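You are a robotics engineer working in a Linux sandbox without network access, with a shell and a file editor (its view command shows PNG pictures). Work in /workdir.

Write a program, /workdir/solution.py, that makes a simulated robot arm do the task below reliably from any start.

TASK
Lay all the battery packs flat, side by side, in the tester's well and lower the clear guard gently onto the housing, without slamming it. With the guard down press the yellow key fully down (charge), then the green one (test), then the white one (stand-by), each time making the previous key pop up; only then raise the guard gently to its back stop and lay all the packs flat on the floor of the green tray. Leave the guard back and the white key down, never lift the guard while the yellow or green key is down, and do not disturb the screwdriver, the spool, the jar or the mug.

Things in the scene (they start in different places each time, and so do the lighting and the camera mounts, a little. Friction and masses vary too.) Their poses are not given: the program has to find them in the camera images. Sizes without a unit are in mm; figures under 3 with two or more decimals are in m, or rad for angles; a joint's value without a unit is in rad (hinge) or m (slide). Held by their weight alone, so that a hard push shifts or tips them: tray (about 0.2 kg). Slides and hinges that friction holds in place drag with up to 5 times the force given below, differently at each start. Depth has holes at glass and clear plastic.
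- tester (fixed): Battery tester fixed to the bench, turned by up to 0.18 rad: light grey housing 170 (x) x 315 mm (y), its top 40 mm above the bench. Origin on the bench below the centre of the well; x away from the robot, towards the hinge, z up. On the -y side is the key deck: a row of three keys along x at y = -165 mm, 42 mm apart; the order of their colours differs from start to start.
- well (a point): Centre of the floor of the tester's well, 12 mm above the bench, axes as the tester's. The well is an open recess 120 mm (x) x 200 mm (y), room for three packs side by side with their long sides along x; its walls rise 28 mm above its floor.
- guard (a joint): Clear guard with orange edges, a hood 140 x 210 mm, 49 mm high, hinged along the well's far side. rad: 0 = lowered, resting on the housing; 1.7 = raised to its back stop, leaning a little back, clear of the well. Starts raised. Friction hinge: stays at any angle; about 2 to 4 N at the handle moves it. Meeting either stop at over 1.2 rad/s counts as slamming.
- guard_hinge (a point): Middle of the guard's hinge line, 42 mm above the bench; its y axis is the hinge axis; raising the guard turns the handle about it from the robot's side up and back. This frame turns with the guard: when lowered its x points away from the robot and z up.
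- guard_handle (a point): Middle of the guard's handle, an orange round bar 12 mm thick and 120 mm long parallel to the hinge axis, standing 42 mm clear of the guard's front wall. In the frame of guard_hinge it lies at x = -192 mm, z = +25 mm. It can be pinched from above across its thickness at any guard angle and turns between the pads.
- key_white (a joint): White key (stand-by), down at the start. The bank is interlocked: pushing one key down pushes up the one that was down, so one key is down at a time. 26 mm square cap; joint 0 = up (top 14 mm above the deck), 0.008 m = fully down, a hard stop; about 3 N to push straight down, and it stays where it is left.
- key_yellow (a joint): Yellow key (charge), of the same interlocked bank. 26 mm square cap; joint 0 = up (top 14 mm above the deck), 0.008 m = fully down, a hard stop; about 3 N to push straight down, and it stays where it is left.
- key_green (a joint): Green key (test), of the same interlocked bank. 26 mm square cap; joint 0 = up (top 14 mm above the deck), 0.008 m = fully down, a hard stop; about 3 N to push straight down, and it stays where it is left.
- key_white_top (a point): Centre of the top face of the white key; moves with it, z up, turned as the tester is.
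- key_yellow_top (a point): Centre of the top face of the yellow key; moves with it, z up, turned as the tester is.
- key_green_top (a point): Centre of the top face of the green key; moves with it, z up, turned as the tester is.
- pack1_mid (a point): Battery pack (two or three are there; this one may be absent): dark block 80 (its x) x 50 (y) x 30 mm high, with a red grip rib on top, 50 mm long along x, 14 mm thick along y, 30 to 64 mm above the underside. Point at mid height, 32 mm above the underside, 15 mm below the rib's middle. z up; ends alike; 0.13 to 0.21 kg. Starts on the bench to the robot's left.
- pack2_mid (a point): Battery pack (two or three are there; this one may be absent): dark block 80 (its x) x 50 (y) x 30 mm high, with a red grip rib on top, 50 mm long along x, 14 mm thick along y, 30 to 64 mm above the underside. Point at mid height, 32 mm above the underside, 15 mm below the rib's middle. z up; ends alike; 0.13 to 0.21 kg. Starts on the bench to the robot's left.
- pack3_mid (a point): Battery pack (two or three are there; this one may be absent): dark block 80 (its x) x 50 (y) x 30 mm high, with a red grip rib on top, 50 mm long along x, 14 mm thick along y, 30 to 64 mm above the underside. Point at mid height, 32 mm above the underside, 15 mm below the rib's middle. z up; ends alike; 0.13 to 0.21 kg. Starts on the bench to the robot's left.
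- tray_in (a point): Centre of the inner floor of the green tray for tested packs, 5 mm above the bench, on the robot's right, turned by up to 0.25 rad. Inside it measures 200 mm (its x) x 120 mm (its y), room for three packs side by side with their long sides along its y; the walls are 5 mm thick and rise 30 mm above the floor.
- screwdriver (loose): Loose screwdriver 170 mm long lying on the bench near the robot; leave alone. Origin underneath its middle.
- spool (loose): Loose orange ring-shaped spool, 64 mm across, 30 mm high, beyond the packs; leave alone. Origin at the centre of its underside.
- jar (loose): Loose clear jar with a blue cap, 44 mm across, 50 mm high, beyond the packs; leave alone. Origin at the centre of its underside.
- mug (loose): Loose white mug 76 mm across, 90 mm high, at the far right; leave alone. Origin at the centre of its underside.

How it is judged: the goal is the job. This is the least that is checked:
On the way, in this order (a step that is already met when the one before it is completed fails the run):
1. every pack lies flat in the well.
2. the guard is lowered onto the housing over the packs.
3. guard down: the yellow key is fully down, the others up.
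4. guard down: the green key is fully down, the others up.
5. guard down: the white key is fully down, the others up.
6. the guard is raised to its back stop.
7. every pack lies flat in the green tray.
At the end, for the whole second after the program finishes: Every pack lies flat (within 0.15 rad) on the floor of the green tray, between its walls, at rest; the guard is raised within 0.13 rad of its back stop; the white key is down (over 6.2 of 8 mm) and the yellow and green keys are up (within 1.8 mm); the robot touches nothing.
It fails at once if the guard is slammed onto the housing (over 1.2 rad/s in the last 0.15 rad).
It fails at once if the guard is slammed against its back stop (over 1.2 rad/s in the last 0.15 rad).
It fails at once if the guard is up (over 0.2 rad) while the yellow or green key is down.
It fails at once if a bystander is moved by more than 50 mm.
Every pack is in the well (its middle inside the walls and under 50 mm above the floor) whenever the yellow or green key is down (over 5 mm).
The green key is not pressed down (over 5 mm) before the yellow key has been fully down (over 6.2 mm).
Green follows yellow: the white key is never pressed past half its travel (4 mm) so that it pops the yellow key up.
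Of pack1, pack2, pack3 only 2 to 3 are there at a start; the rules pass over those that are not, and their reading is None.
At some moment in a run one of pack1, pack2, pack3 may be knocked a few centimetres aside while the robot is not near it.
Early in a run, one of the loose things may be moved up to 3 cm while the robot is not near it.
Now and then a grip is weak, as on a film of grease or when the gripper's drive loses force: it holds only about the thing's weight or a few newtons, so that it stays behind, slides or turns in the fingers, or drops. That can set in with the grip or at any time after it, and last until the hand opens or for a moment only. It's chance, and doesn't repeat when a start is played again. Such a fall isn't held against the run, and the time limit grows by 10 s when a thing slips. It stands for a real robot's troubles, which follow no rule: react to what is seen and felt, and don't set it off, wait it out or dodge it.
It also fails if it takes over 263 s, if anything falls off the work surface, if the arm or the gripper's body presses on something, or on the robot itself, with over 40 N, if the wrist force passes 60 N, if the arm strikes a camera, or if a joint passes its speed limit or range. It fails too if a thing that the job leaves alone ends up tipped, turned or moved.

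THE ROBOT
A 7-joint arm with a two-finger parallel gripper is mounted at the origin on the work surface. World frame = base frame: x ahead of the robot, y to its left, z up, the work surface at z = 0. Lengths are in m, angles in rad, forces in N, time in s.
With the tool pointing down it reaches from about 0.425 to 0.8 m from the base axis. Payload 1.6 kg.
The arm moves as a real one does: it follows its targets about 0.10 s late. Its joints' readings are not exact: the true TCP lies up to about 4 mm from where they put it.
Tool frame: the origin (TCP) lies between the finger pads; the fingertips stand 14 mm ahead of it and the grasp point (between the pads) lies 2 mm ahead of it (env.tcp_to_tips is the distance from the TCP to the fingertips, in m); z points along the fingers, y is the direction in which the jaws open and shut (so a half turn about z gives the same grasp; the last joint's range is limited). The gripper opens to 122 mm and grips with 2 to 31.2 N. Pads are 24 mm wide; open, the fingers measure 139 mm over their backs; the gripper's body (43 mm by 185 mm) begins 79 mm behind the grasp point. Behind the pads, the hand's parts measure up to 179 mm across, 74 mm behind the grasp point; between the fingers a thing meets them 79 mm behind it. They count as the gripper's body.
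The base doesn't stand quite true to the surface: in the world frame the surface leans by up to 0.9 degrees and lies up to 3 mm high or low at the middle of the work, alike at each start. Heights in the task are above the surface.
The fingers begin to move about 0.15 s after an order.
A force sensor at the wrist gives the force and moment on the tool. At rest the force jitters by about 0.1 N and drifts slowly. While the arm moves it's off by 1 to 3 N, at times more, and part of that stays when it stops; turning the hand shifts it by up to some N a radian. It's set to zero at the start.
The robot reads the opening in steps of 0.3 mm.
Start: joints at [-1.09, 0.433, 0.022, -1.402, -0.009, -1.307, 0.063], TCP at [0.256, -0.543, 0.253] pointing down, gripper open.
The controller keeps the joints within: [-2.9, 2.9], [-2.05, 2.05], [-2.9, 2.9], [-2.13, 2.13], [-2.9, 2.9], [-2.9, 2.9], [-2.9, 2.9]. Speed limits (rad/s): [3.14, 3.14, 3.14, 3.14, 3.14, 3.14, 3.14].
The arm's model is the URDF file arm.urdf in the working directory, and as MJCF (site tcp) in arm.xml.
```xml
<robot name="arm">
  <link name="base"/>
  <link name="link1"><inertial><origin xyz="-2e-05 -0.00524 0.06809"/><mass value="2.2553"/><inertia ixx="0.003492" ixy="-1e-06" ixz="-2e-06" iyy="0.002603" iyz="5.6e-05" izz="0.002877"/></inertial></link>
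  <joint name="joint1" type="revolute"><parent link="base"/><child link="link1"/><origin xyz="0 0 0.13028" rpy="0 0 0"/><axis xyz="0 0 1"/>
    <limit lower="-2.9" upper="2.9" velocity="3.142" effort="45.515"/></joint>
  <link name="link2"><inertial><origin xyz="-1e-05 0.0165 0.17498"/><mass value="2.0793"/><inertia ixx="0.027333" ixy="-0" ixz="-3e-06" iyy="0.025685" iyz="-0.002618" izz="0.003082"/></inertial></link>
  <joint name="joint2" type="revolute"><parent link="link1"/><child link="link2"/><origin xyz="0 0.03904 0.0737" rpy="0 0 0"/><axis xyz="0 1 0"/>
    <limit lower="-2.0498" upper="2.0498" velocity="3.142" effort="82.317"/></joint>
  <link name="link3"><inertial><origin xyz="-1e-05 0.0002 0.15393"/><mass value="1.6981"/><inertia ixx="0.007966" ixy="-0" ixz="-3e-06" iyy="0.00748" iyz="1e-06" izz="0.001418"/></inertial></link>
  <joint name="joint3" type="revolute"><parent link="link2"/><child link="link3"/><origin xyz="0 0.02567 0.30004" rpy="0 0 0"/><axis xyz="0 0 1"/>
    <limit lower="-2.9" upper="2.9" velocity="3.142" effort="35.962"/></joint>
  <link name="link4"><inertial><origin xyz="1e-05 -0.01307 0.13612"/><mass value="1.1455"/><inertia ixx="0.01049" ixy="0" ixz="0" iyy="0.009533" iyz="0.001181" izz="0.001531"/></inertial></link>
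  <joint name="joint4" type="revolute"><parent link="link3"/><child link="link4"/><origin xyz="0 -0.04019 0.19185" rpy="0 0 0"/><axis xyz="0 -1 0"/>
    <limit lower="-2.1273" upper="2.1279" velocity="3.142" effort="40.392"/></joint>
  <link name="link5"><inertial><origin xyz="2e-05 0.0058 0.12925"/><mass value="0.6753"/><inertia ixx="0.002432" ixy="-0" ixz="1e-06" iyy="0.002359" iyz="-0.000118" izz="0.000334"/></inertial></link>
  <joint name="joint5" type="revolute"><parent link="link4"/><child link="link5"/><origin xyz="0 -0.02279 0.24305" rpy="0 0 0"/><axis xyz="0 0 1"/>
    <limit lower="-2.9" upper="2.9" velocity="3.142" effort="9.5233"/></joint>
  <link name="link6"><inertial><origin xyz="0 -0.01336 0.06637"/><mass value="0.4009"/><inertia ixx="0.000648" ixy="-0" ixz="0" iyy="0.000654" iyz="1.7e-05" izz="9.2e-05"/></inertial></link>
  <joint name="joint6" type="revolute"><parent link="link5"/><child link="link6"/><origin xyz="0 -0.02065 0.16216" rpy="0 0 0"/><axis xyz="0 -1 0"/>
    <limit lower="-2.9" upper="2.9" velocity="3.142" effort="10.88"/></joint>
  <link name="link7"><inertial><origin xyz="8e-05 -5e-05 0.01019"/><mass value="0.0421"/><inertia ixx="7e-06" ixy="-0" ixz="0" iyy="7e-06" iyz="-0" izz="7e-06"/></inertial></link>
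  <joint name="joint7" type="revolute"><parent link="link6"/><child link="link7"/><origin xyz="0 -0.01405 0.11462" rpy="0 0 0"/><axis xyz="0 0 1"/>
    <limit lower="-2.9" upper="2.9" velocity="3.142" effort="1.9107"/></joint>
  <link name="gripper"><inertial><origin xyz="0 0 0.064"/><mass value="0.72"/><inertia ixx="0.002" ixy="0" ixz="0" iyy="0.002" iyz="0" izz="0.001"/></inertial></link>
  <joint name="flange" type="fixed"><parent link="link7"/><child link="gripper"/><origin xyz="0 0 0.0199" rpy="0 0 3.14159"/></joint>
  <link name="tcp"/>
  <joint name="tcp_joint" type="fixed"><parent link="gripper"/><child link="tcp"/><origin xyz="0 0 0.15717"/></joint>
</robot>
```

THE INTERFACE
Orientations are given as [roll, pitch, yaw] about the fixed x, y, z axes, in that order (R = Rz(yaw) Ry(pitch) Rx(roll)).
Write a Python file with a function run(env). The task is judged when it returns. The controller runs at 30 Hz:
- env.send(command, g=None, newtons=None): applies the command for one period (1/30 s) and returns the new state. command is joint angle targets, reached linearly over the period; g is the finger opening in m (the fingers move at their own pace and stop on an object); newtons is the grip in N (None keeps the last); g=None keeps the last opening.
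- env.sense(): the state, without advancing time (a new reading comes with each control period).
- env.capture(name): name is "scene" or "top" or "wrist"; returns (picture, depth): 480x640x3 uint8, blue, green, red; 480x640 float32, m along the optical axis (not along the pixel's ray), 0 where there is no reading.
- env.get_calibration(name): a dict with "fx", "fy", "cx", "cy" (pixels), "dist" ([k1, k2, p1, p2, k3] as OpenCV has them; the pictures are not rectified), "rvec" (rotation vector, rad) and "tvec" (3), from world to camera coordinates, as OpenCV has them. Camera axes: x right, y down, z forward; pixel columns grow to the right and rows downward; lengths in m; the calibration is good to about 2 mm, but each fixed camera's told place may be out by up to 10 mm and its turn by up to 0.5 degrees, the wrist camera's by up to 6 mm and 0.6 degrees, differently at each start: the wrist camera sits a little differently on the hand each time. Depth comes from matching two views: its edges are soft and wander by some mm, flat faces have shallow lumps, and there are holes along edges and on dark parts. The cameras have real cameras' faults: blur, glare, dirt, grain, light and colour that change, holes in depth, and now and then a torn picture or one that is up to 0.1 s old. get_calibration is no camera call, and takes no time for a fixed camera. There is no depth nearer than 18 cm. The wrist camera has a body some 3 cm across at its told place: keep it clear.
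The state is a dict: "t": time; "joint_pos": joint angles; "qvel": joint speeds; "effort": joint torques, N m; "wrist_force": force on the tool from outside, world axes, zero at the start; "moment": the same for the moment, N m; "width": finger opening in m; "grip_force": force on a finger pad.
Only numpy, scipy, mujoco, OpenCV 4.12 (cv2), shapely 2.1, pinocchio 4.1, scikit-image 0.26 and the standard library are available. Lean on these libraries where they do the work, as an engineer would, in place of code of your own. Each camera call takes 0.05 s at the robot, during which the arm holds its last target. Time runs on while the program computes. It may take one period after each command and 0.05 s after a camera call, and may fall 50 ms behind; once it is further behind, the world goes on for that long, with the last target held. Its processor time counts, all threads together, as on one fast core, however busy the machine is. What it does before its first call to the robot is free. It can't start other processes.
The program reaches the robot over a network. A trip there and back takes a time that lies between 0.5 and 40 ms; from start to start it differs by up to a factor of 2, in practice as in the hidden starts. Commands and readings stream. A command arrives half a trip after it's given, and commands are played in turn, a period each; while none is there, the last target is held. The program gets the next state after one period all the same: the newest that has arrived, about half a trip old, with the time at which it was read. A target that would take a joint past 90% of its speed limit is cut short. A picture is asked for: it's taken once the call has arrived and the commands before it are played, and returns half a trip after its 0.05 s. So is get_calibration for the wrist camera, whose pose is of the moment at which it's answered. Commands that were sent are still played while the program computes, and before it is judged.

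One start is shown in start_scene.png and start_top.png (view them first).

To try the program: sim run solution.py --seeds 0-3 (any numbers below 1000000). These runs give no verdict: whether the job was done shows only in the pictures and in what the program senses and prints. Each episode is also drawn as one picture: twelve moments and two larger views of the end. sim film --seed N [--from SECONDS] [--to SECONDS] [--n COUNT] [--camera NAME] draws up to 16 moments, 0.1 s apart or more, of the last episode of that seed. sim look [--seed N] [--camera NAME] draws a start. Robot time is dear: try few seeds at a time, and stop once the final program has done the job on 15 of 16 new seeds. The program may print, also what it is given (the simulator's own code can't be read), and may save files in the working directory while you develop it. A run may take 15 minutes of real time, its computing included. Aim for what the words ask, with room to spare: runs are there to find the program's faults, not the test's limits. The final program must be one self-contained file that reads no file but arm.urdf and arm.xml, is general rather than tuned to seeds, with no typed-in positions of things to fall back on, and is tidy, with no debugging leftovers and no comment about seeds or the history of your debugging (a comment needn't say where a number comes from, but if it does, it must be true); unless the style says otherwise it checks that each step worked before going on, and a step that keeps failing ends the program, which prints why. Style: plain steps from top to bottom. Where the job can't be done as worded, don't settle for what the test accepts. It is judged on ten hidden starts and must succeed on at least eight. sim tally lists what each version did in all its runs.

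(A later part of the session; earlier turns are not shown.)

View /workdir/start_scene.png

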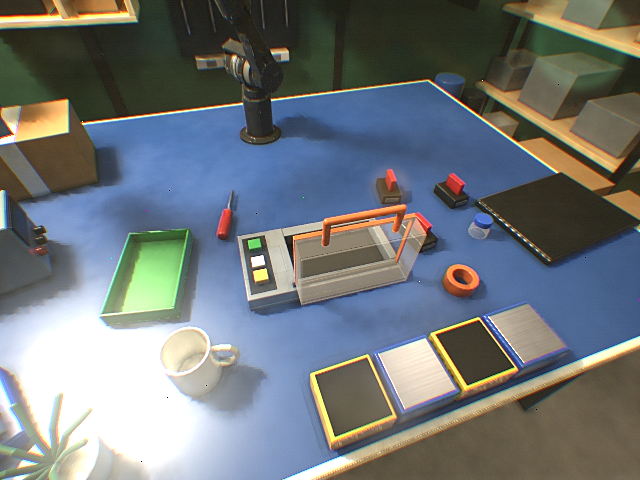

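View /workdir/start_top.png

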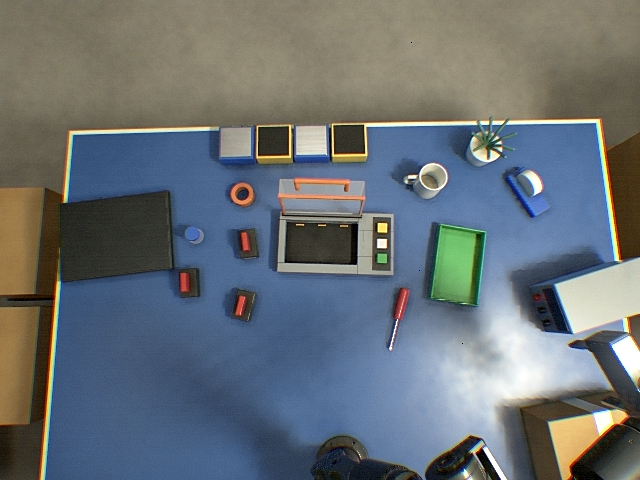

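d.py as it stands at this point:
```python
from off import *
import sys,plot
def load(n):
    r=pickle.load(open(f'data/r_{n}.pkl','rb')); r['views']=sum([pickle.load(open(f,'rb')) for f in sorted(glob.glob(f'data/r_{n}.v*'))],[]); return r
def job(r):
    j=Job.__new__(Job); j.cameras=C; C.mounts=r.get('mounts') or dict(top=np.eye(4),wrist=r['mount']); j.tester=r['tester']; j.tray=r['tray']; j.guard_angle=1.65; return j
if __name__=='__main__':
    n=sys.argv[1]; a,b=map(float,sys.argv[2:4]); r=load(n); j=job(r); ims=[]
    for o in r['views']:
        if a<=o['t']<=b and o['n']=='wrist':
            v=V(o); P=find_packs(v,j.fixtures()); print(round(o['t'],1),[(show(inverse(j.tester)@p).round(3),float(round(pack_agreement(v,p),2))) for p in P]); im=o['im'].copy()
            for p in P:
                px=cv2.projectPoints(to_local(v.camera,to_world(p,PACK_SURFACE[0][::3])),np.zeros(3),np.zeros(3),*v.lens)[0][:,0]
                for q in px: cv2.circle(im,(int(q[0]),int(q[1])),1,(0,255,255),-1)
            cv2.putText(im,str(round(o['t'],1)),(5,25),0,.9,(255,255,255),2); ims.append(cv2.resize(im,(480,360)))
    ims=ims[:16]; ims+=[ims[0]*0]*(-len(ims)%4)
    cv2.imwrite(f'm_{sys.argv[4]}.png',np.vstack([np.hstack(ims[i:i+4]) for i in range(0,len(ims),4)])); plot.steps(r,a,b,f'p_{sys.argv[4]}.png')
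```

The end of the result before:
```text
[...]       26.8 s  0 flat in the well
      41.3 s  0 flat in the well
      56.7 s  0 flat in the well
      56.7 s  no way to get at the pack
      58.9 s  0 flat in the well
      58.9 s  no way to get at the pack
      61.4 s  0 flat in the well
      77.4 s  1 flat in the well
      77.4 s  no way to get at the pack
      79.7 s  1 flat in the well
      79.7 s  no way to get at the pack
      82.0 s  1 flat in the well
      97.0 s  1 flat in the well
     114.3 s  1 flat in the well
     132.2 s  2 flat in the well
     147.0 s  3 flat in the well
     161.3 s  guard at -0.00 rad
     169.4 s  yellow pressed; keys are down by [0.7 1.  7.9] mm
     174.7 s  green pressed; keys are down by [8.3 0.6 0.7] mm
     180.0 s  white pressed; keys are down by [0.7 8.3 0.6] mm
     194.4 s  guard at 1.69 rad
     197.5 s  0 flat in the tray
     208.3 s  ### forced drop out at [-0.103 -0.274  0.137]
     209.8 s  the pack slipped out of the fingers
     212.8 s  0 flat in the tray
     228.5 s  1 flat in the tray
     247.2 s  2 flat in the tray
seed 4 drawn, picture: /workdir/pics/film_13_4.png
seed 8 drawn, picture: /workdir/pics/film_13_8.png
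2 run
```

```bash
cd /workdir; python d.py 5803_420 14 60 a; python d.py 5723_252 112 165 b; sim film --seed 7 --from 22 --to 118 --n 16 --camera top; sim film --seed 8 --from 22 --to 135 --n 16 --camera top
```

View /workdir/m_a.png

View /workdir/m_b.png

```text
15.5 [(array([-0.018,  0.2  , -0.001,  0.007, -0.001,  0.638]), 0.98)]
19.0 [(array([-0.022,  0.199, -0.002, -0.001,  0.002,  0.643]), 1.0), (array([-0.183,  0.177, -0.001, -0.004, -0.   , -0.481]), 0.61)]
27.7 []
29.9 [(array([-0.182,  0.177, -0.001, -0.004,  0.001, -0.472]), 0.93)]
32.9 [(array([-0.184,  0.177, -0.001, -0.001,  0.002, -0.485]), 1.0)]
45.1 [(array([-0.002, -0.061,  0.011,  0.002,  0.004,  0.011]), 0.94)]
47.7 [(array([-0.005, -0.058,  0.01 ,  0.007,  0.003, -0.009]), 0.88)]
49.9 [(array([-0.005, -0.06 ,  0.011,  0.006,  0.001,  0.013]), 0.71)]
52.2 [(array([-0.02 , -0.036,  0.011,  0.008,  0.002,  0.058]), 0.96)]
54.5 [(array([-0.022, -0.035,  0.01 ,  0.001,  0.003,  0.037]), 0.76)]
56.6 [(array([-0.022, -0.036,  0.011, -0.03 , -0.002,  0.041]), 0.57)]
59.3 [(array([-0.019, -0.036,  0.011,  0.004,  0.002,  0.05 ]), 0.99)]
112.9 [(array([-0.002, -0.06 ,  0.011,  0.001, -0.002, -0.002]), 0.98), (array([-0.003,  0.064,  0.011, -0.001,  0.001, -0.004]), 0.9)]
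116.0 []
118.8 [(array([-0.003,  0.063,  0.011,  0.011,  0.006,  0.016]), 0.98), (array([-0.003, -0.061,  0.011, -0.005,  0.   ,  0.016]), 0.96)]
121.5 [(array([-0.003,  0.061,  0.011,  0.005,  0.002,  0.012]), 0.92), (array([-0.003, -0.062,  0.011, -0.002,  0.   ,  0.025]), 1.0)]
131.5 []
134.2 [(array([-0.003,  0.063,  0.011, -0.004,  0.004,  0.016]), 0.99)]
136.7 [(array([-0.003,  0.063,  0.01 ,  0.001,  0.003,  0.023]), 1.0)]
150.8 [(array([-0.115, -0.397,  0.006, -0.   , -0.005, -1.533]), 0.98)]
153.3 []
156.1 [(array([-0.115, -0.397,  0.006, -0.003, -0.003, -1.509]), 0.94)]
158.7 []
161.7 [(array([-0.041, -0.399,  0.042,  2.056,  0.012,  0.936]), 0.99), (array([-0.115, -0.395,  0.006,  0.006, -0.009, -1.539]), 0.89)]
picture: /workdir/pics/part_0_7.png
picture: /workdir/pics/part_1_8.png
```

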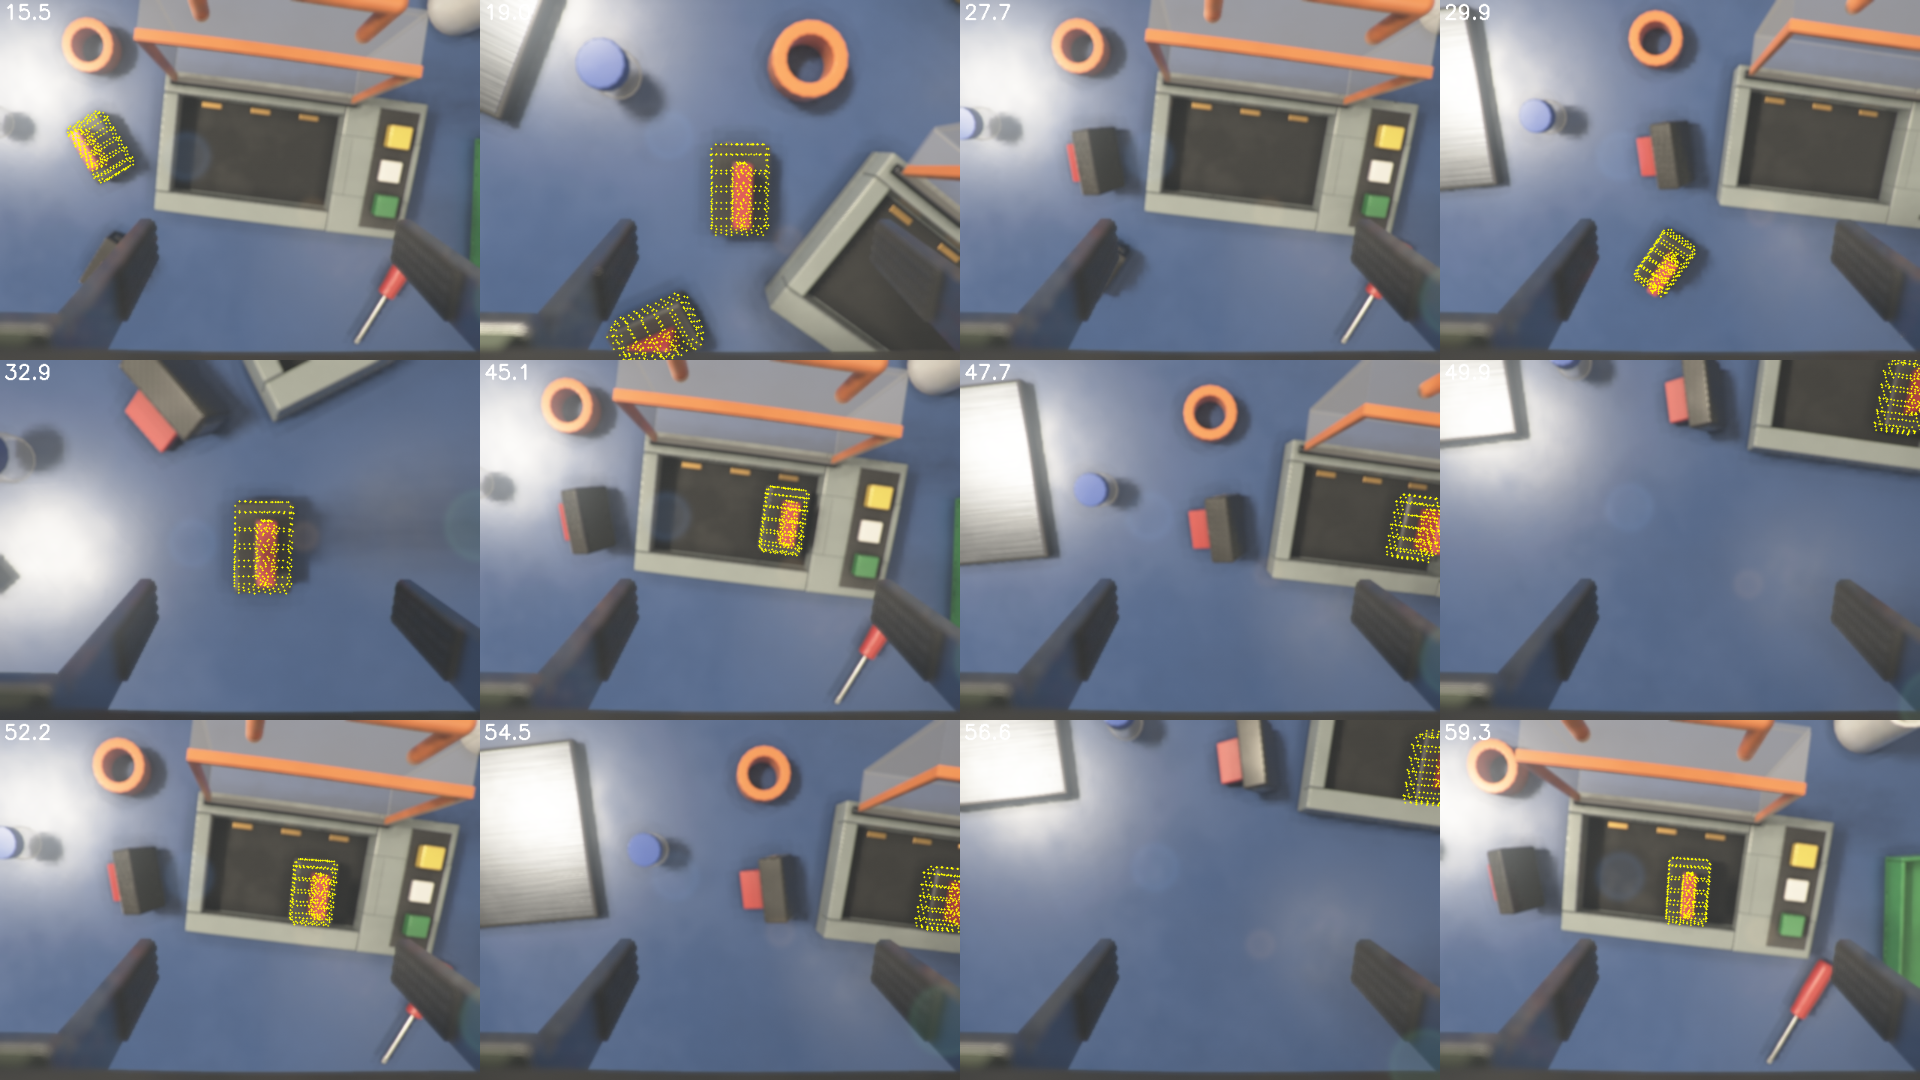

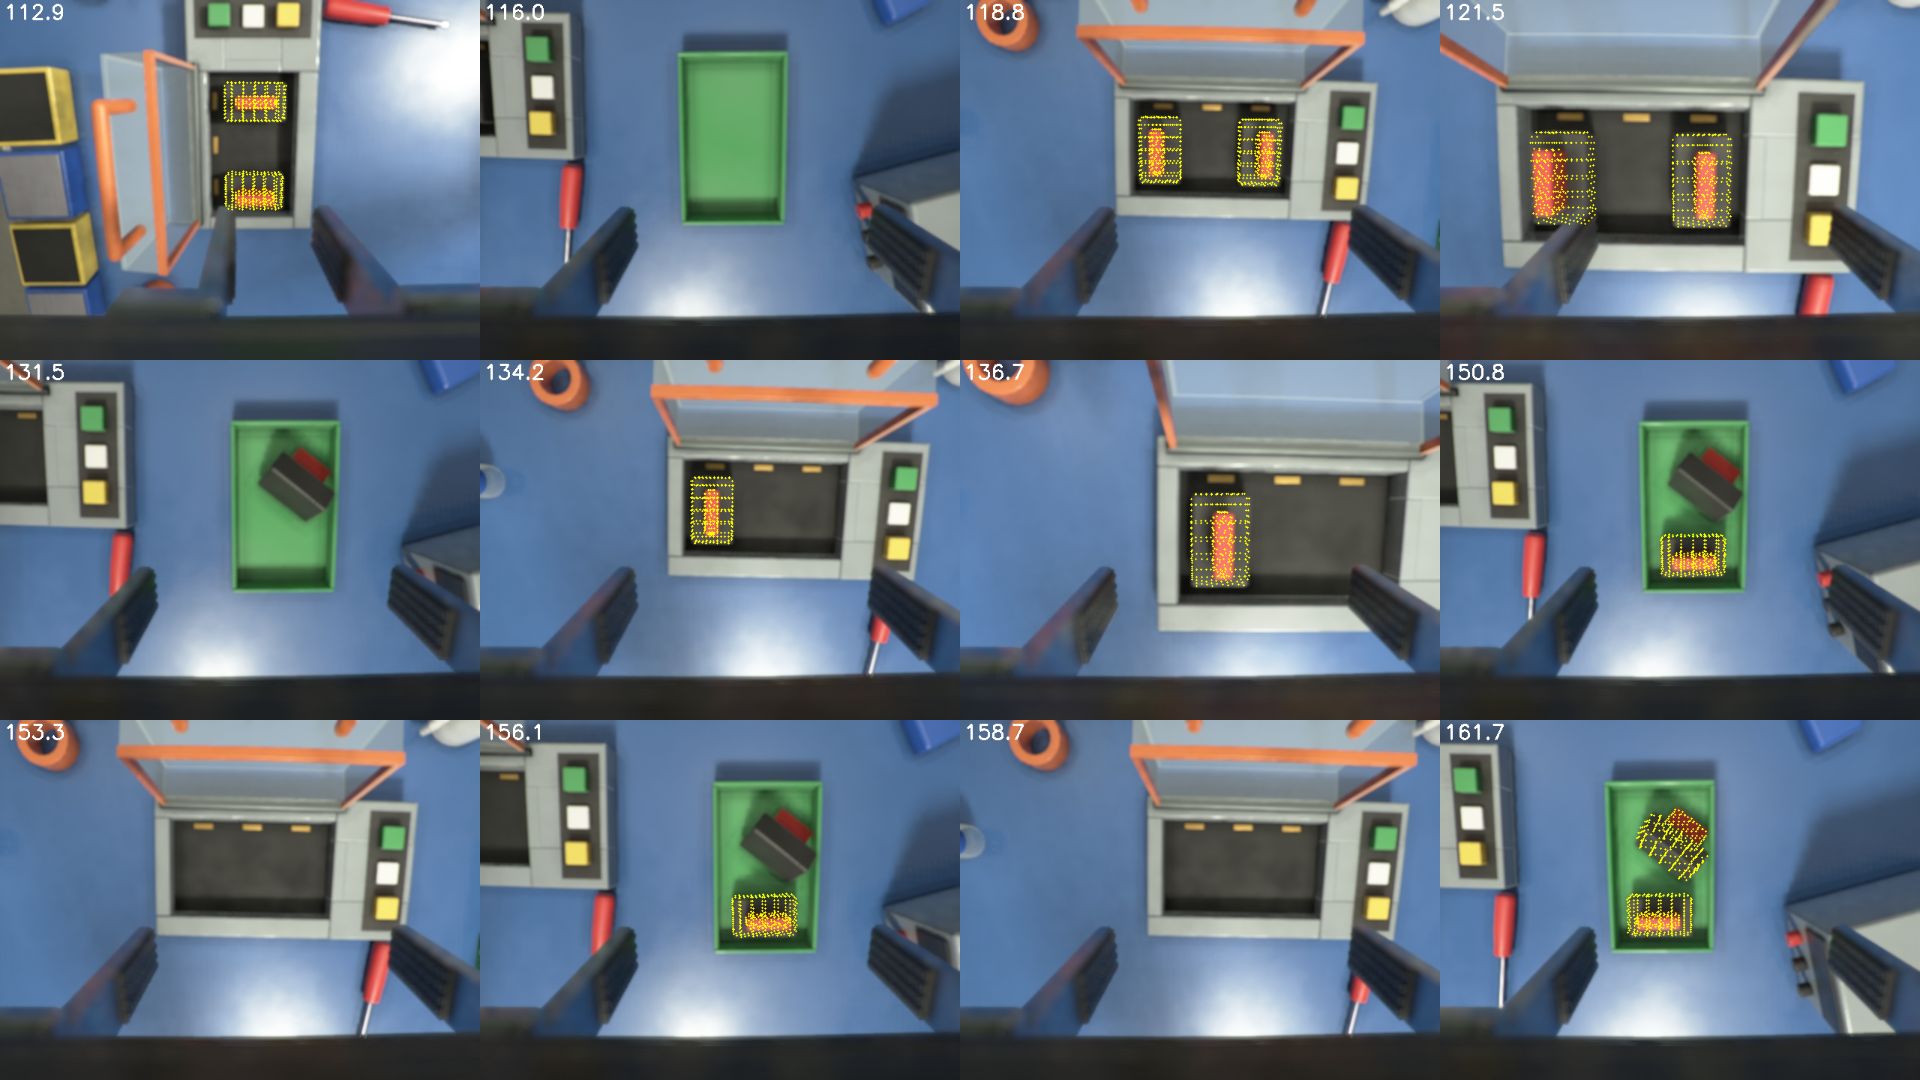

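View /workdir/pics/part_0_7.png

View /workdir/pics/part_1_8.png

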